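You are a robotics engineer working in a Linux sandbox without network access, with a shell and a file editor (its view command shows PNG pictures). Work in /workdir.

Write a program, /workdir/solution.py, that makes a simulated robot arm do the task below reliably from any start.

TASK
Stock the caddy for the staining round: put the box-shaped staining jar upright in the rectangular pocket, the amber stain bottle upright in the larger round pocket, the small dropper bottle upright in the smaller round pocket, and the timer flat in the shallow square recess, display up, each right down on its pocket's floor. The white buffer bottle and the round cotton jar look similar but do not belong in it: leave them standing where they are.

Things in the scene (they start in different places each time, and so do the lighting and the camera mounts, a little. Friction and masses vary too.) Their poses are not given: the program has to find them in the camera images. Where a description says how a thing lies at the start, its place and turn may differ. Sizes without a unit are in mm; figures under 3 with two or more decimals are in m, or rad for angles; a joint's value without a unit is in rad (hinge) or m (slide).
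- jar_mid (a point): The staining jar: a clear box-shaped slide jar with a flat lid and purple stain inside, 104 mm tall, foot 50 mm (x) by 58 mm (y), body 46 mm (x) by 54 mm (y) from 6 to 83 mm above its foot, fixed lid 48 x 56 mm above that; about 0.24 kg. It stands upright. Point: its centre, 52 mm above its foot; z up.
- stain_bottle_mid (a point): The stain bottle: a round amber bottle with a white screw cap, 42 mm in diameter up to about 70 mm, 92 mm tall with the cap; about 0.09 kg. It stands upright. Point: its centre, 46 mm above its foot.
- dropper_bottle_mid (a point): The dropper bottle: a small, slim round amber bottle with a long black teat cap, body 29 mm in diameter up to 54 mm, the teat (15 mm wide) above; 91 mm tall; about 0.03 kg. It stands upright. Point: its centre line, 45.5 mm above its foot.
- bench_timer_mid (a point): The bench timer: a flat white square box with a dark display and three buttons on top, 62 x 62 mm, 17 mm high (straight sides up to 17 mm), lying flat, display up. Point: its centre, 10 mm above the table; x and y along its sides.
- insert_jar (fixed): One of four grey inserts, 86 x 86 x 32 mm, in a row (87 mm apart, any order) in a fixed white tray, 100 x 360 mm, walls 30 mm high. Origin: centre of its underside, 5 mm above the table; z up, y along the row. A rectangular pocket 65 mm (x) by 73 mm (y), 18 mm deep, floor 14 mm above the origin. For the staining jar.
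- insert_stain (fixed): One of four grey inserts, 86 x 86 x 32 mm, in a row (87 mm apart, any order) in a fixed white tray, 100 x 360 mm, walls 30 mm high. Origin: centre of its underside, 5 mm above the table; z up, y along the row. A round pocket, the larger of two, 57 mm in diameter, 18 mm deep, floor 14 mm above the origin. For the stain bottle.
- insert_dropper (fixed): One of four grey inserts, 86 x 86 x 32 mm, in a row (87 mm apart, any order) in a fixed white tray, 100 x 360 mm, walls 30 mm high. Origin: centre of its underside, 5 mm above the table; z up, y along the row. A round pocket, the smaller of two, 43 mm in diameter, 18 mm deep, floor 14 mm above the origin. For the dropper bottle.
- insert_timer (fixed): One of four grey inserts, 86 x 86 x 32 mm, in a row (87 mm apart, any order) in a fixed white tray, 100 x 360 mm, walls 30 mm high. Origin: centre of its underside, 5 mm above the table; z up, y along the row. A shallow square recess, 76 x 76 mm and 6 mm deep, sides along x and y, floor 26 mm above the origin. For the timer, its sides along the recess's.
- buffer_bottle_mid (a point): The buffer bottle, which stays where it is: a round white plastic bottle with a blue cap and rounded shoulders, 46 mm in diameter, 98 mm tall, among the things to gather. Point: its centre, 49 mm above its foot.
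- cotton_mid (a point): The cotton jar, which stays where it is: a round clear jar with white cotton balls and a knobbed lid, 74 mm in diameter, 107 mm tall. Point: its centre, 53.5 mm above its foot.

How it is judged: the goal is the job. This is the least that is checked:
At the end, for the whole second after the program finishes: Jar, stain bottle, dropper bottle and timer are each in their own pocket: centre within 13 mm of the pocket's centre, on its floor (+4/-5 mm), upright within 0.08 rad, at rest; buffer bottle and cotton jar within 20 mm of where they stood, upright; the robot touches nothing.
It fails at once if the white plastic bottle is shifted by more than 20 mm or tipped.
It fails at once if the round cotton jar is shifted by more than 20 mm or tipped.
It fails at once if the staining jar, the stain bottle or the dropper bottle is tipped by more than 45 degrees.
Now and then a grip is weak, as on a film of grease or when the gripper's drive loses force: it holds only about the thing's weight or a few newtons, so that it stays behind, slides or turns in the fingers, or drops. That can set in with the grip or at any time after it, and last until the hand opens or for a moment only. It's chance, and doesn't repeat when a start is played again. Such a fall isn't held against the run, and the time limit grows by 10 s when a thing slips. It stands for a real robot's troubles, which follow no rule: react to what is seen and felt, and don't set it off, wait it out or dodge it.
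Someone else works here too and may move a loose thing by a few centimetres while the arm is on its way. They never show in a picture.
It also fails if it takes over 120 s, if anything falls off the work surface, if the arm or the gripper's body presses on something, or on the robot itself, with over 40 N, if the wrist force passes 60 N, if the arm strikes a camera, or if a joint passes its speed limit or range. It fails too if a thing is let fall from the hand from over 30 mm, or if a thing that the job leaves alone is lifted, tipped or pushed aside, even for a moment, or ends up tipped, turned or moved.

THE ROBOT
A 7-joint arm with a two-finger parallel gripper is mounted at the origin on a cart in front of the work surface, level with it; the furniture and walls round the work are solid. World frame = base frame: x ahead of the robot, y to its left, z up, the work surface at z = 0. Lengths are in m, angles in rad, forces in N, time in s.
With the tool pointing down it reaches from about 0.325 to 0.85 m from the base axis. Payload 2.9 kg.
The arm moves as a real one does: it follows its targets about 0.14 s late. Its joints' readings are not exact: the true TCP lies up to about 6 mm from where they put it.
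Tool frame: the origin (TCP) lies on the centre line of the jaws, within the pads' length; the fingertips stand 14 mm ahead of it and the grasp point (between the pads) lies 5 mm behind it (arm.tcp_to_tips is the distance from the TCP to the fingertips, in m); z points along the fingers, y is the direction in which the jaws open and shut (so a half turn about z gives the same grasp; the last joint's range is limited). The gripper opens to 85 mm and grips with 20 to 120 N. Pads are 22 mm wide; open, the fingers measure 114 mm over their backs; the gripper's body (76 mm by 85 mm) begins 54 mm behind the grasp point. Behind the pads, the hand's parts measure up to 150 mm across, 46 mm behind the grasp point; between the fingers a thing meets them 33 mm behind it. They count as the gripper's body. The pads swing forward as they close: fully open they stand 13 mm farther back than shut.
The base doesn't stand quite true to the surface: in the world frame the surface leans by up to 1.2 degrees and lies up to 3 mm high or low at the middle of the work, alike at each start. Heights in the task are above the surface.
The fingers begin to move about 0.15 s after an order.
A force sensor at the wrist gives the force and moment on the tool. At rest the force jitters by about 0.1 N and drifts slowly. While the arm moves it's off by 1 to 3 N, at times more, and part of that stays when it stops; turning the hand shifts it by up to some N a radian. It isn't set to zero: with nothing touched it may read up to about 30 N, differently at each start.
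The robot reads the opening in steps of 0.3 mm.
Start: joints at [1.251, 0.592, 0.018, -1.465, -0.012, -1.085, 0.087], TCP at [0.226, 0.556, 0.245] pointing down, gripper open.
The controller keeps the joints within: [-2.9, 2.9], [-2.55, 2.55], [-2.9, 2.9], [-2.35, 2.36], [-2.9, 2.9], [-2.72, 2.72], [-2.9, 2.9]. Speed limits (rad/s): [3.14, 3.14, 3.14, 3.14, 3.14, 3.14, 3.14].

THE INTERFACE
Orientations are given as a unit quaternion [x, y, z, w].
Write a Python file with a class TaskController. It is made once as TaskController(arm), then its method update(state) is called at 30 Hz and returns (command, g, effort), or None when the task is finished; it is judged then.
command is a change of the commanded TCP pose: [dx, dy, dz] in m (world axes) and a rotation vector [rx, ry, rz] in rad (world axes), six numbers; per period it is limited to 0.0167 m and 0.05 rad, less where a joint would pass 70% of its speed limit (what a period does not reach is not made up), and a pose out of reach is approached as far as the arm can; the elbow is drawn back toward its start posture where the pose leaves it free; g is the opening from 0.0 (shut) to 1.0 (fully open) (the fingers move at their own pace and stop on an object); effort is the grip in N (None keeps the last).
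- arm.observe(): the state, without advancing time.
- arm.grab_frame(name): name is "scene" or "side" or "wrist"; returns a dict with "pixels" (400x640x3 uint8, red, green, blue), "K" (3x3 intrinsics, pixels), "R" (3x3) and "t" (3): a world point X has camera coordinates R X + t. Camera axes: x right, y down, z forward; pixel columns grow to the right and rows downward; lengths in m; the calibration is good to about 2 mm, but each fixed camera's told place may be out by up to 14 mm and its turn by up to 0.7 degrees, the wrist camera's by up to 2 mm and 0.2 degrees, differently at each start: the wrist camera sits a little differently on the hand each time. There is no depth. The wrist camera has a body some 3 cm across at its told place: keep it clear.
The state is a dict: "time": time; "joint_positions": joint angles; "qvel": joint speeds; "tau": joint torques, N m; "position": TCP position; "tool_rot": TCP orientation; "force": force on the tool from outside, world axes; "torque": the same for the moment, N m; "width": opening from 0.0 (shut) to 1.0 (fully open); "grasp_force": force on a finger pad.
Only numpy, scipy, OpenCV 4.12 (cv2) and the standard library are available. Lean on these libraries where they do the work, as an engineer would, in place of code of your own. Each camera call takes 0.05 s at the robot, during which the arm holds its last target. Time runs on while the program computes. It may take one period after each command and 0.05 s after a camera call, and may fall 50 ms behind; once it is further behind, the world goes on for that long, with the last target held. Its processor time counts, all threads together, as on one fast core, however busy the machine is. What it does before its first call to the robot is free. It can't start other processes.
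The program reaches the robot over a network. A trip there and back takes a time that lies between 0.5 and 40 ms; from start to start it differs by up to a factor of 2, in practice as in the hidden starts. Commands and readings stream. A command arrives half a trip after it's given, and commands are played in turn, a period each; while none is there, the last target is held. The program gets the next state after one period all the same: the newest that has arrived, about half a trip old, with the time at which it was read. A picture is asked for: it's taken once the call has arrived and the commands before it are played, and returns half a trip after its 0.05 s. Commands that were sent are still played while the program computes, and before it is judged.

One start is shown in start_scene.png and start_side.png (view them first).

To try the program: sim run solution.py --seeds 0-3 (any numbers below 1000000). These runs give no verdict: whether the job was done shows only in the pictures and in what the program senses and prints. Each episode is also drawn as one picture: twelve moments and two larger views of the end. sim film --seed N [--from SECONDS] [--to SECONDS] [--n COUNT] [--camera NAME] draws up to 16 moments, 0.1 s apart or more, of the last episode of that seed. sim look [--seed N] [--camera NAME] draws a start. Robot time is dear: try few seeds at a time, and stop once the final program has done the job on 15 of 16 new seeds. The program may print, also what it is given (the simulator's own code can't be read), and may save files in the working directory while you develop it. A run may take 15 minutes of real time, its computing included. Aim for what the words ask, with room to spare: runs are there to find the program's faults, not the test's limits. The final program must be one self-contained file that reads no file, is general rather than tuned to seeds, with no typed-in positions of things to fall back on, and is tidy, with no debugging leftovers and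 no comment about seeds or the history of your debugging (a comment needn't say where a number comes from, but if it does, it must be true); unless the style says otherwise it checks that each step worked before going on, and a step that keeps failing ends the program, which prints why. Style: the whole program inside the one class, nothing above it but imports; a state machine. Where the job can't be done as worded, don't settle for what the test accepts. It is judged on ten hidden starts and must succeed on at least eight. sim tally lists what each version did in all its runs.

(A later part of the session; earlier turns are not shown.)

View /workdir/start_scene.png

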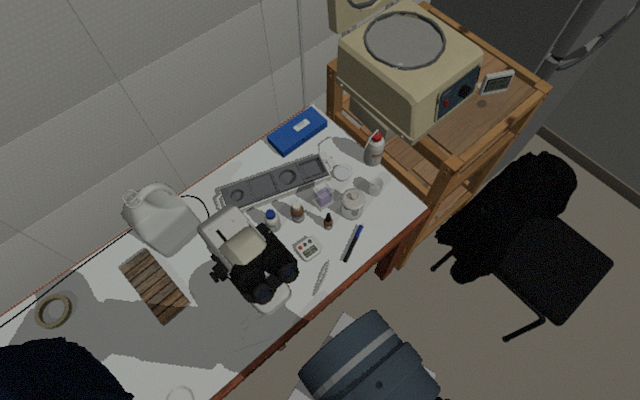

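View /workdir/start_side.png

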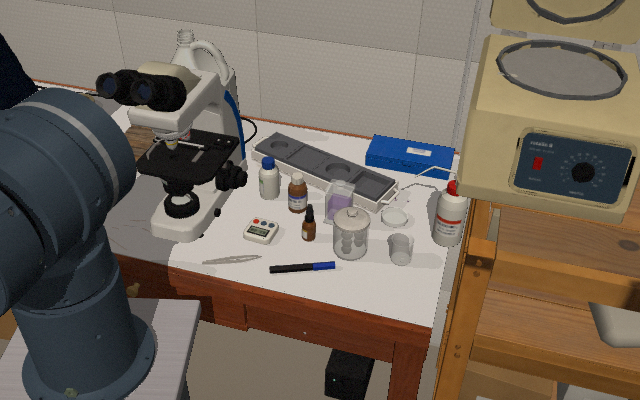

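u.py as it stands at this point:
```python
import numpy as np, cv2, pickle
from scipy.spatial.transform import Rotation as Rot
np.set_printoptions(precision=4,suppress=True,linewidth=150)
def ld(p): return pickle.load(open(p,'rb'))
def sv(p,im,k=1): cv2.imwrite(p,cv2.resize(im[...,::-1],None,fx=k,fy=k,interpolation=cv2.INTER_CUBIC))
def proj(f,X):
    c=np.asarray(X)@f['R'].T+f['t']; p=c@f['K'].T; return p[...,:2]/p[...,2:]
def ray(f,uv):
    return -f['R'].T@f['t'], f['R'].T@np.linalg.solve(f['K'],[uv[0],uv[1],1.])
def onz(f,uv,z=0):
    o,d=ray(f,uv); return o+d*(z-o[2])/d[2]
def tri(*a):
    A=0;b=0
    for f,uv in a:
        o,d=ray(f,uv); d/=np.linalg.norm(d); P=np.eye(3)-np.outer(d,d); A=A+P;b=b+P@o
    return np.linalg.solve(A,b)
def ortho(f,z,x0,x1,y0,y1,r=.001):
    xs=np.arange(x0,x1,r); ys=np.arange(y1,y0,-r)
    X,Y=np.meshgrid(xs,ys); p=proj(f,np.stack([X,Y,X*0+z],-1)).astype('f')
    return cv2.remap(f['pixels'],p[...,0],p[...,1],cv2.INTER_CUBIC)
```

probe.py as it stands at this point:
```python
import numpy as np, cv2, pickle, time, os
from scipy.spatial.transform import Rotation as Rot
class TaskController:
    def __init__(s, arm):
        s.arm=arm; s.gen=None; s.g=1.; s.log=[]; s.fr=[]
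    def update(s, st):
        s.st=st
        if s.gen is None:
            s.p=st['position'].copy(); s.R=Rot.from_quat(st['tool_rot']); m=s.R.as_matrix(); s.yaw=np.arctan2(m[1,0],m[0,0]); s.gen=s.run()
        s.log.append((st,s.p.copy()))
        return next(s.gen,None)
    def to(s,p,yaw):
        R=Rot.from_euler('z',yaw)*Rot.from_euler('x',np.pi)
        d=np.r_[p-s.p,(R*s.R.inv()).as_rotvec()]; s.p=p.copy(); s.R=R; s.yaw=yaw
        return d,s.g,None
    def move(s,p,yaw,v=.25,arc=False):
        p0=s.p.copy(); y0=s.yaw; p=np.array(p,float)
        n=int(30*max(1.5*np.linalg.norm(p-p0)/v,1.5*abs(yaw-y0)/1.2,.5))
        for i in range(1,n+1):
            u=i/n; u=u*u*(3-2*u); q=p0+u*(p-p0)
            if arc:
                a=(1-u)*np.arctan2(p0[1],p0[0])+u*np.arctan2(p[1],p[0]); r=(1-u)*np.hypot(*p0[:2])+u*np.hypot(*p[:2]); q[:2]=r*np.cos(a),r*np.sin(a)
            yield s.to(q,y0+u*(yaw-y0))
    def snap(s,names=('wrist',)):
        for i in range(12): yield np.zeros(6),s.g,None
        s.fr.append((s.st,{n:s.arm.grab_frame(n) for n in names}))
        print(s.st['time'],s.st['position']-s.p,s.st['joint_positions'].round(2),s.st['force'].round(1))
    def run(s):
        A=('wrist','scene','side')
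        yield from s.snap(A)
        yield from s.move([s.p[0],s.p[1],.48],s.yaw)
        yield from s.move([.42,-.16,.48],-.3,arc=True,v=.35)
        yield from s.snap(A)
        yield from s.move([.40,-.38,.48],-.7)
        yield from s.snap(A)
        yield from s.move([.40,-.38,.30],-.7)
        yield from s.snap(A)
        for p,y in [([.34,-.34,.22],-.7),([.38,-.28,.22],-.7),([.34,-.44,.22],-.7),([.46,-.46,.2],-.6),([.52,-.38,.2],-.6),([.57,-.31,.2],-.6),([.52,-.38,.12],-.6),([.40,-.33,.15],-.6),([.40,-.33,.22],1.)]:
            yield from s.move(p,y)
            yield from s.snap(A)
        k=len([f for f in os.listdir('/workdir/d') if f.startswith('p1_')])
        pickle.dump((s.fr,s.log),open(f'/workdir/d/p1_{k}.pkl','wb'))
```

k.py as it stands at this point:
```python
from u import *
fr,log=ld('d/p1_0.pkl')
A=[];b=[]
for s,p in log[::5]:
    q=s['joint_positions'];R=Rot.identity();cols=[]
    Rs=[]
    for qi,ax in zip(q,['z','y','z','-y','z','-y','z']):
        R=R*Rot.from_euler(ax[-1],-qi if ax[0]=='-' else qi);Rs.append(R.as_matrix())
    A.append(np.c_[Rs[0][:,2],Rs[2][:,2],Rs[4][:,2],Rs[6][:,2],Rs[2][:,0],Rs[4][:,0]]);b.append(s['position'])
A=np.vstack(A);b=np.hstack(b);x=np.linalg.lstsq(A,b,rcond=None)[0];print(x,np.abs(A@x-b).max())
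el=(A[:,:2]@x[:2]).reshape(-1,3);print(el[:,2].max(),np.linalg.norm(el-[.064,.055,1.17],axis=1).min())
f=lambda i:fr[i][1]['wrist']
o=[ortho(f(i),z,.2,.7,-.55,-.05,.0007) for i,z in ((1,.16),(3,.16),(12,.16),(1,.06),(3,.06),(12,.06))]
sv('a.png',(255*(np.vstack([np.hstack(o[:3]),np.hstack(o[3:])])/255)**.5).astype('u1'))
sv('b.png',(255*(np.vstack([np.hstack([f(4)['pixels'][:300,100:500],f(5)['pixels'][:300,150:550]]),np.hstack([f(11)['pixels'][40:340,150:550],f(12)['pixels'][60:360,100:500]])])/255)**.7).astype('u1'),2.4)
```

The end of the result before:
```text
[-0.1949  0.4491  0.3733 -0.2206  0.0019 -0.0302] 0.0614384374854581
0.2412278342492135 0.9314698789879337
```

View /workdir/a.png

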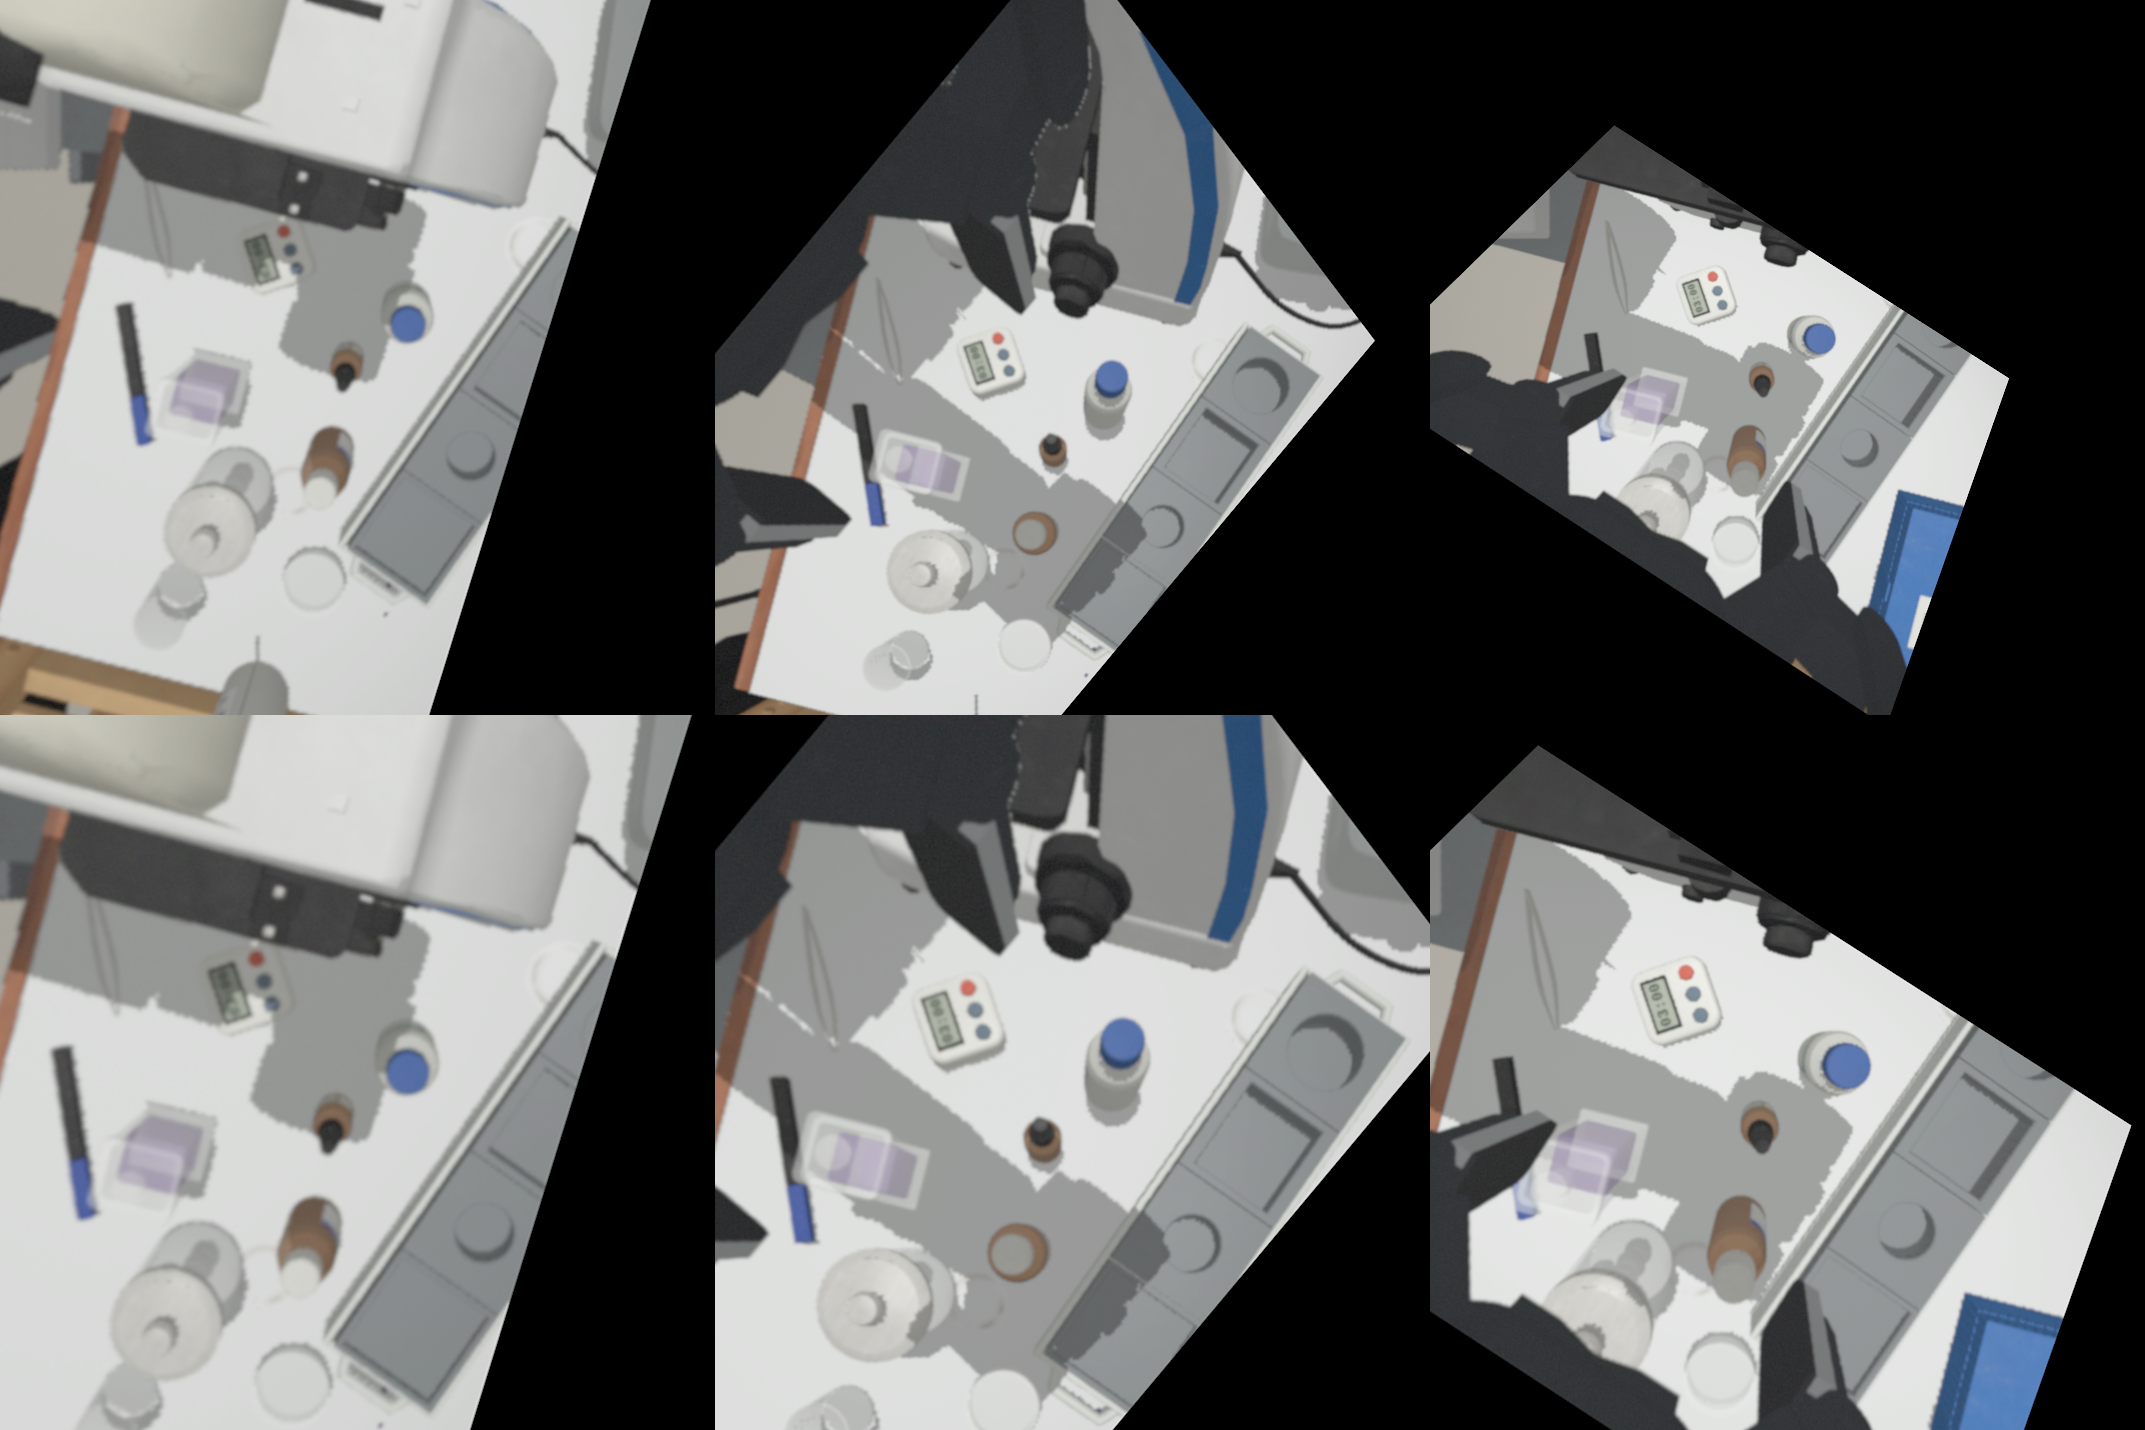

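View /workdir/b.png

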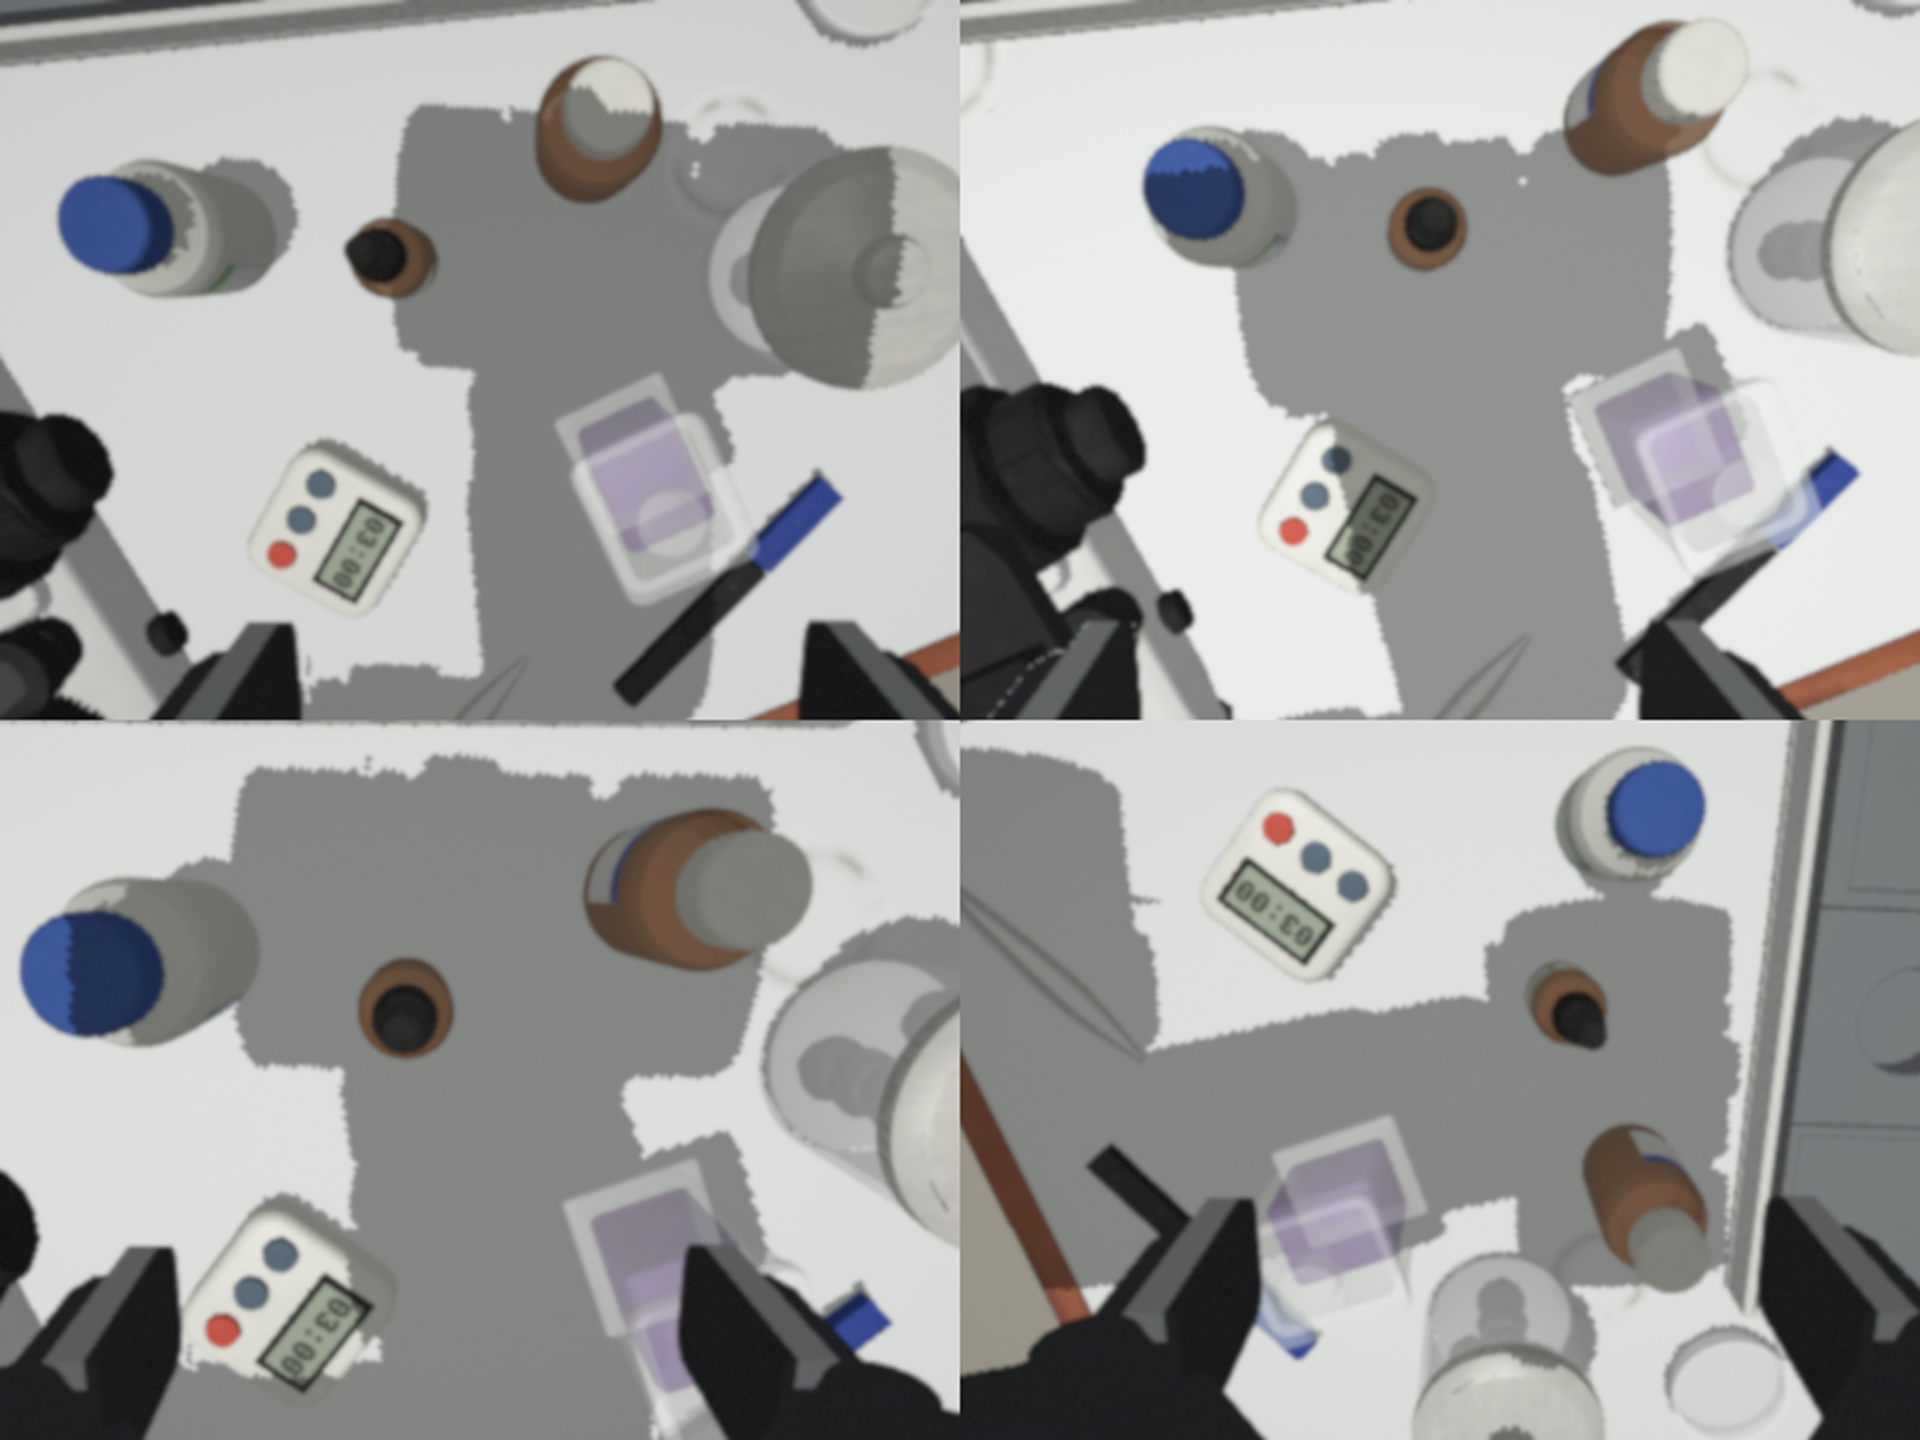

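```bash
cd /workdir; python3 - <<'E'
s=open('probe.py').read()
a=s.index("        yield from s.move([.42,-.16"); b=s.index("        k=len(")
s=s[:a]+"""        yield from s.move([.47,-.22,.47],-.45,arc=True,v=.35)
        yield from s.snap()
        yield from s.move([.44,-.36,.42],-.6)
        yield from s.snap()
        for p,y in [([.52,-.38,.19],-.6),([.36,-.35,.24],-.6),([.38,-.32,.17],-1.5)]:
            yield from s.move(p,y)
            yield from s.snap()
        s.g=.5
        for i in range(3): yield from s.snap()
        s.g=0
        for i in range(2): yield from s.snap()
"""+s[b:]
open('probe.py','w').write(s.replace("p1_","p2_"))
E
for s in 6 8 10 11; do sim run probe.py --seeds $s | tail -14; done
python3 -c "
from u import *
from scipy.optimize import least_squares
rows=[]
for k in range(4):
  fr,log=ld(f'd/p2_{k}.pkl'); rows.append(np.hstack([fr[i][1]['wrist']['pixels'] for i in (1,2,3,4)]))
rows.append(np.hstack([fr[i][1]['wrist']['pixels'] for i in (5,6,8,10)]))
sv('a.png',np.vstack(rows),.8)
fr,log=ld('d/p1_0.pkl')
import itertools
for s3,s5,s4,s6 in itertools.product((1,-1),repeat=4):
 A=[];b=[]
 for s,p in log[::9]:
    q=s['joint_positions']*[1,1,s3,s4,s5,s6,1];R=Rot.identity();Rs=[]
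    for qi,ax in zip(q,'zyzyzyz'):
        R=R*Rot.from_euler(ax,qi);Rs.append(R.as_matrix())
    A.append(np.c_[Rs[0][:,2],Rs[2][:,2],Rs[4][:,2],Rs[6][:,2],Rs[2][:,0],Rs[4][:,0],Rs[0][:,1],Rs[2][:,1]]);b.append(s['position'])
 A=np.vstack(A);b=np.hstack(b);x=np.linalg.lstsq(A,b,rcond=None)[0];print(s3,s5,s4,s6,x,np.abs(A@x-b).max())
"
```

View /workdir/a.png

```text
  printed:
    0.4 [2.15534855e-04 6.84960475e-05 2.86493719e-04] [ 1.25  0.6   0.02 -1.47 -0.01 -1.08  0.09] [-2.2  6.8  1.2]
    5.8833 [0.00281797 0.00454854 0.00858634] [-0.19  0.37 -0.23 -1.21  0.08 -1.56  0.05] [-2.1  5.5  1.1]
    7.2417 [0.00428738 0.00557498 0.00757019] [-0.5   0.46 -0.16 -1.2   0.08 -1.47 -0.05] [-2.5  5.4  1. ]
    9.1333 [0.00245737 0.00398857 0.00727659] [-0.53  0.73 -0.04 -1.36  0.03 -1.04  0.03] [-2.1  5.2  1.3]
    10.6 [0.00334679 0.00384292 0.00867348] [-0.57  0.45 -0.13 -1.73  0.07 -0.95 -0.13] [-2.2  5.2  1.3]
    12.1667 [0.00204606 0.00354284 0.00882088] [-0.4   0.6  -0.28 -1.76  0.2  -0.8   0.74] [-2.5  5.3  1.4]
    12.625 [0.00232763 0.00490256 0.0063425 ] [-0.41  0.6  -0.25 -1.76  0.18 -0.8   0.75] [-2.3  4.4  1.3]
    13.0917 [0.00266625 0.00392723 0.00841362] [-0.42  0.58 -0.24 -1.77  0.16 -0.8   0.77] [-2.8  4.9  1.1]
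    13.5583 [0.00272163 0.00392338 0.00848662] [-0.43  0.58 -0.22 -1.78  0.15 -0.79  0.78] [-2.8  4.9  1. ]
    14.0167 [0.00271106 0.00391818 0.00848917] [-0.44  0.57 -0.21 -1.78  0.14 -0.79  0.79] [-2.9  4.7  1. ]
    14.475 [0.00271132 0.00390118 0.00849771] [-0.45  0.57 -0.2  -1.79  0.13 -0.79  0.8 ] [-2.8  4.9  1.2]
seed 6 drawn, picture: /workdir/pics/film_3_6.png
1 run
  printed:
    0.3917 [2.12756100e-04 6.35346164e-05 2.70217626e-04] [ 1.25  0.6   0.02 -1.47 -0.01 -1.08  0.09] [0.3 0.4 4.6]
    5.8833 [0.00284168 0.00458237 0.00858235] [-0.19  0.37 -0.23 -1.21  0.08 -1.56  0.05] [-0.4  2.2  4.7]
    7.25 [0.00414505 0.00553695 0.00758838] [-0.5   0.46 -0.16 -1.2   0.08 -1.47 -0.05] [-0.3  2.2  4.1]
    9.15 [0.00245188 0.00398963 0.00731242] [-0.53  0.73 -0.04 -1.36  0.03 -1.04  0.03] [0.1 2.5 4.8]
    10.6083 [0.00339749 0.00383146 0.0086766 ] [-0.57  0.45 -0.13 -1.73  0.07 -0.95 -0.13] [0.  2.8 4.7]
    12.175 [0.00192633 0.00335408 0.00898914] [-0.4   0.6  -0.28 -1.76  0.2  -0.8   0.74] [0.7 3.3 5. ]
    12.6417 [0.00227894 0.00493019 0.00621486] [-0.41  0.6  -0.26 -1.76  0.18 -0.8   0.75] [0.8 2.7 4.6]
    13.1083 [0.0026695  0.00392767 0.00840809] [-0.42  0.58 -0.24 -1.77  0.16 -0.8   0.77] [1.1 2.7 4.6]
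    13.5667 [0.00269615 0.00390957 0.00847701] [-0.43  0.58 -0.22 -1.78  0.15 -0.79  0.78] [0.9 2.8 4.4]
    14.0333 [0.00271644 0.00391499 0.00848259] [-0.44  0.57 -0.21 -1.78  0.14 -0.79  0.79] [0.8 2.8 4.4]
    14.5 [0.00271984 0.00391971 0.00847919] [-0.45  0.57 -0.2  -1.79  0.13 -0.79  0.8 ] [1.1 2.9 4.3]
seed 8 drawn, picture: /workdir/pics/film_4_8.png
1 run
  printed:
    0.3917 [2.13988130e-04 7.17322002e-05 2.93984351e-04] [ 1.25  0.6   0.02 -1.47 -0.01 -1.08  0.09] [1.8 8.7 5.6]
    5.8833 [0.00285088 0.00459264 0.00859314] [-0.19  0.37 -0.23 -1.21  0.08 -1.56  0.05] [2.1 9.2 5.4]
    7.25 [0.00414562 0.00553966 0.00759952] [-0.5   0.46 -0.16 -1.2   0.08 -1.47 -0.05] [2.6 8.5 5.1]
    9.15 [0.00247524 0.00399196 0.0073221 ] [-0.53  0.73 -0.04 -1.36  0.03 -1.04  0.03] [2.6 9.1 5.8]
    10.6083 [0.00340585 0.00382766 0.00869395] [-0.57  0.45 -0.13 -1.73  0.07 -0.95 -0.13] [2.5 9.  5.1]
    12.175 [0.00194917 0.00334524 0.00901418] [-0.4   0.6  -0.28 -1.76  0.2  -0.8   0.74] [3.2 8.8 5.8]
    12.6333 [0.00229593 0.00498833 0.00616552] [-0.41  0.6  -0.26 -1.76  0.18 -0.8   0.75] [2.8 8.8 5.5]
    13.1 [0.00267837 0.00393515 0.00840947] [-0.42  0.58 -0.24 -1.77  0.16 -0.8   0.77] [2.6 8.6 5.5]
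    13.5667 [0.00271608 0.00392318 0.00849346] [-0.43  0.58 -0.22 -1.78  0.15 -0.79  0.78] [2.5 8.8 5.4]
    14.0333 [0.00272214 0.00391858 0.00849285] [-0.44  0.57 -0.21 -1.78  0.14 -0.79  0.79] [2.7 8.6 5.5]
    14.5 [0.00272653 0.00391097 0.00849663] [-0.45  0.57 -0.2  -1.79  0.13 -0.79  0.8 ] [2.7 8.6 5.5]
seed 10 drawn, picture: /workdir/pics/film_5_10.png
1 run
  printed:
    0.3917 [2.18859730e-04 7.33258887e-05 2.85932848e-04] [ 1.25  0.6   0.02 -1.47 -0.01 -1.08  0.09] [-3.4  2.5 -2.4]
    5.8833 [0.00285971 0.0046036  0.00858518] [-0.19  0.37 -0.23 -1.21  0.08 -1.56  0.05] [-3.9  2.8 -2.5]
    7.25 [0.00415113 0.0055546  0.00760037] [-0.5   0.46 -0.16 -1.2   0.08 -1.47 -0.05] [-4.1  3.6 -2.4]
    9.15 [0.00247738 0.0040033  0.0073235 ] [-0.53  0.73 -0.04 -1.36  0.03 -1.04  0.03] [-4.2  2.9 -2.4]
    10.6167 [0.00340522 0.00383519 0.00870533] [-0.57  0.45 -0.13 -1.73  0.07 -0.95 -0.13] [-4.3  3.1 -2.6]
    12.1833 [0.00193772 0.00337522 0.00897108] [-0.4   0.6  -0.28 -1.76  0.2  -0.8   0.74] [-3.7  3.9 -2.7]
    12.65 [0.00233666 0.00493305 0.00628973] [-0.41  0.6  -0.26 -1.76  0.18 -0.8   0.75] [-4.3  3.7 -2.6]
    13.1167 [0.00267382 0.00394342 0.00841572] [-0.42  0.58 -0.24 -1.77  0.16 -0.8   0.77] [-4.   3.6 -2.5]
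    13.5833 [0.00271732 0.00392376 0.00849885] [-0.43  0.58 -0.22 -1.78  0.15 -0.79  0.78] [-4.   3.5 -2.6]
    14.05 [0.00272954 0.0039173  0.00850285] [-0.44  0.57 -0.21 -1.78  0.14 -0.79  0.79] [-4.1  3.6 -2.6]
    14.5167 [0.00273856 0.00392422 0.00850305] [-0.45  0.57 -0.2  -1.79  0.13 -0.79  0.8 ] [-4.   3.6 -2.7]
seed 11 drawn, picture: /workdir/pics/film_6_11.png
1 run
1 1 1 1 [-0.0484  0.589   0.3624 -0.0246  0.6683 -0.071   0.0417 -0.0898] 0.026229061735166814
1 1 1 -1 [-0.0208  0.5414  0.3955 -0.0477  0.704   0.0127  0.0411 -0.089 ] 0.02855155677643262
1 1 -1 1 [ 0.0017  0.474   0.3927 -0.0259 -0.0145 -0.0442  0.1182 -0.1649] 0.008591810611617401
1 1 -1 -1 [ 0.3572  0.4805  0.3744  0.3373 -0.004   0.0015  0.1203 -0.1672] 0.006028024450370484
1 -1 1 1 [-0.029   0.5343  0.3611 -0.0584  0.6584 -0.0617  0.0378 -0.087 ] 0.028376160250863813
1 -1 1 -1 [ 0.0047  0.4839  0.4172 -0.0798  0.722   0.0745  0.038  -0.0861] 0.030823181619735185
1 -1 -1 1 [ 0.017   0.48    0.3795 -0.0077 -0.0028 -0.0102  0.1166 -0.1636] 0.010296222977571712
1 -1 -1 -1 [ 0.0318  0.4863  0.3739  0.0156 -0.0017  0.0018  0.1107 -0.1569] 0.00967658513971803
-1 1 1 1 [-0.4121  1.1297  0.3852  0.1766  0.6016 -0.1284 -0.0999  0.0265] 0.11422849394485002
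-1 1 1 -1 [-0.5649  1.4154  0.1463  0.3408  0.3645 -0.7099 -0.1345  0.067 ] 0.10433433885845997
-1 1 -1 1 [-0.5339  0.5484  0.6763 -0.413  -0.3851 -0.748  -0.2183  0.1483] 0.11975652779669314
-1 1 -1 -1 [-0.9268  0.5699  0.3738 -0.859  -0.0455  0.0065 -0.2417  0.1912] 0.0671743818008852
-1 -1 1 1 [-0.3042  0.5314  0.3769 -0.2641  0.4057  0.0039  0.0389 -0.1141] 0.17670536003464443
-1 -1 1 -1 [-0.2907  0.5964  0.4955 -0.1631  0.5865  0.2859 -0.0052 -0.0738] 0.17753725496577585
-1 -1 -1 1 [-0.2806  0.8995  0.315   0.0831 -0.1576  0.2283 -0.0827  0.0029] 0.17191845046010062
-1 -1 -1 -1 [-2.6283  0.8782  0.372  -2.2965 -0.171   0.0785 -0.0528 -0.0278] 0.14250154599487574
```

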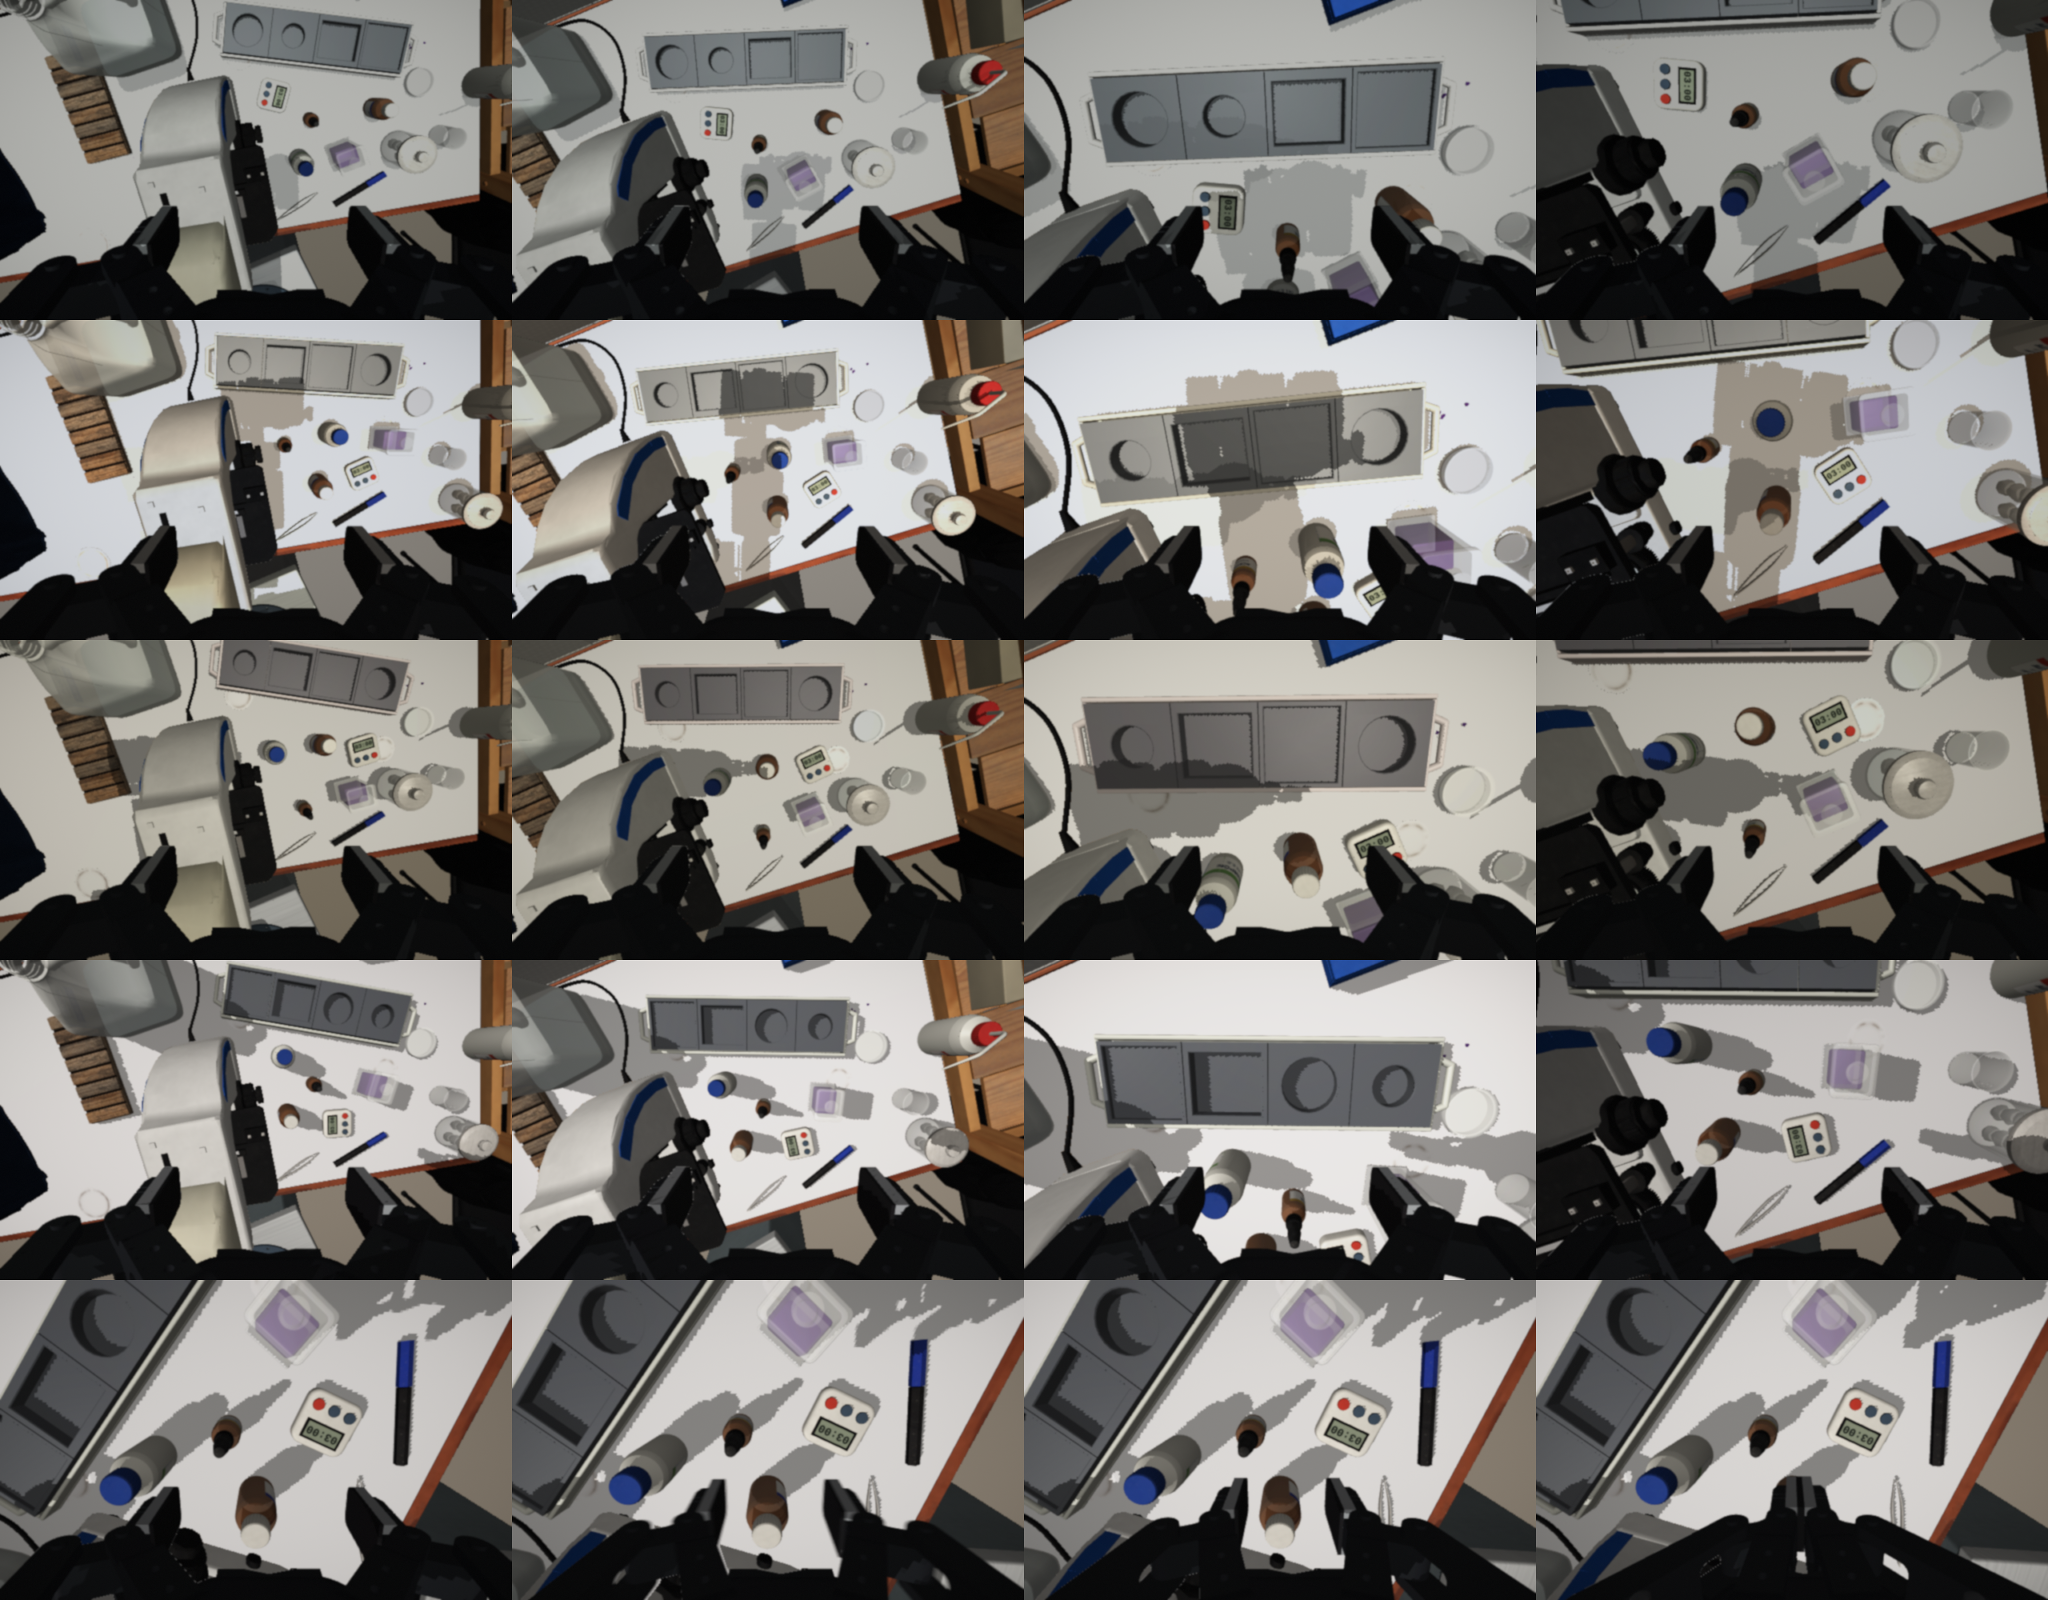

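```bash
cd /workdir; cat > c.py <<'E'
from u import *
def chan(px):
    im=cv2.GaussianBlur(px.astype('f4'),(0,0),.8)
    sm=im[::8,::8].reshape(-1,3); l=sm.sum(1); white=np.median(sm[l>np.percentile(l,60)],0)
    r,g,b=cv2.split(cv2.log(im/white+.04))
    return dict(amber=r-b,purple=np.minimum(r+b-2*g,4*(r-g)+.1)*3,red=r-g,blue=b-r,dark=-g/2)
rows=[]
for p,i in [('p1_0',4),('p2_0',4),('p2_1',4),('p2_2',4),('p2_3',4)]:
    fr,log=ld(f'd/{p}.pkl'); c=chan(fr[i][1]['wrist']['pixels'])
    rows.append(np.hstack([cv2.applyColorMap(np.clip(v[:300,60:560]*170,0,255).astype('u1'),cv2.COLORMAP_TURBO) for k,v in c.items() if k!='red']))
cv2.imwrite('a.png',np.vstack(rows))
fr,log=ld('d/p2_3.pkl');
sv('b.png',np.vstack([np.hstack([ortho(fr[5][1]['wrist'],.019,.26,.40,-.42,-.28,.0002),ortho(ld('d/p1_0.pkl')[0][12][1]['wrist'],.019,.285,.425,-.32,-.18,.0002)[:700,:700]][:1]),]))
E
python3 c.py
```

View /workdir/a.png

View /workdir/b.png

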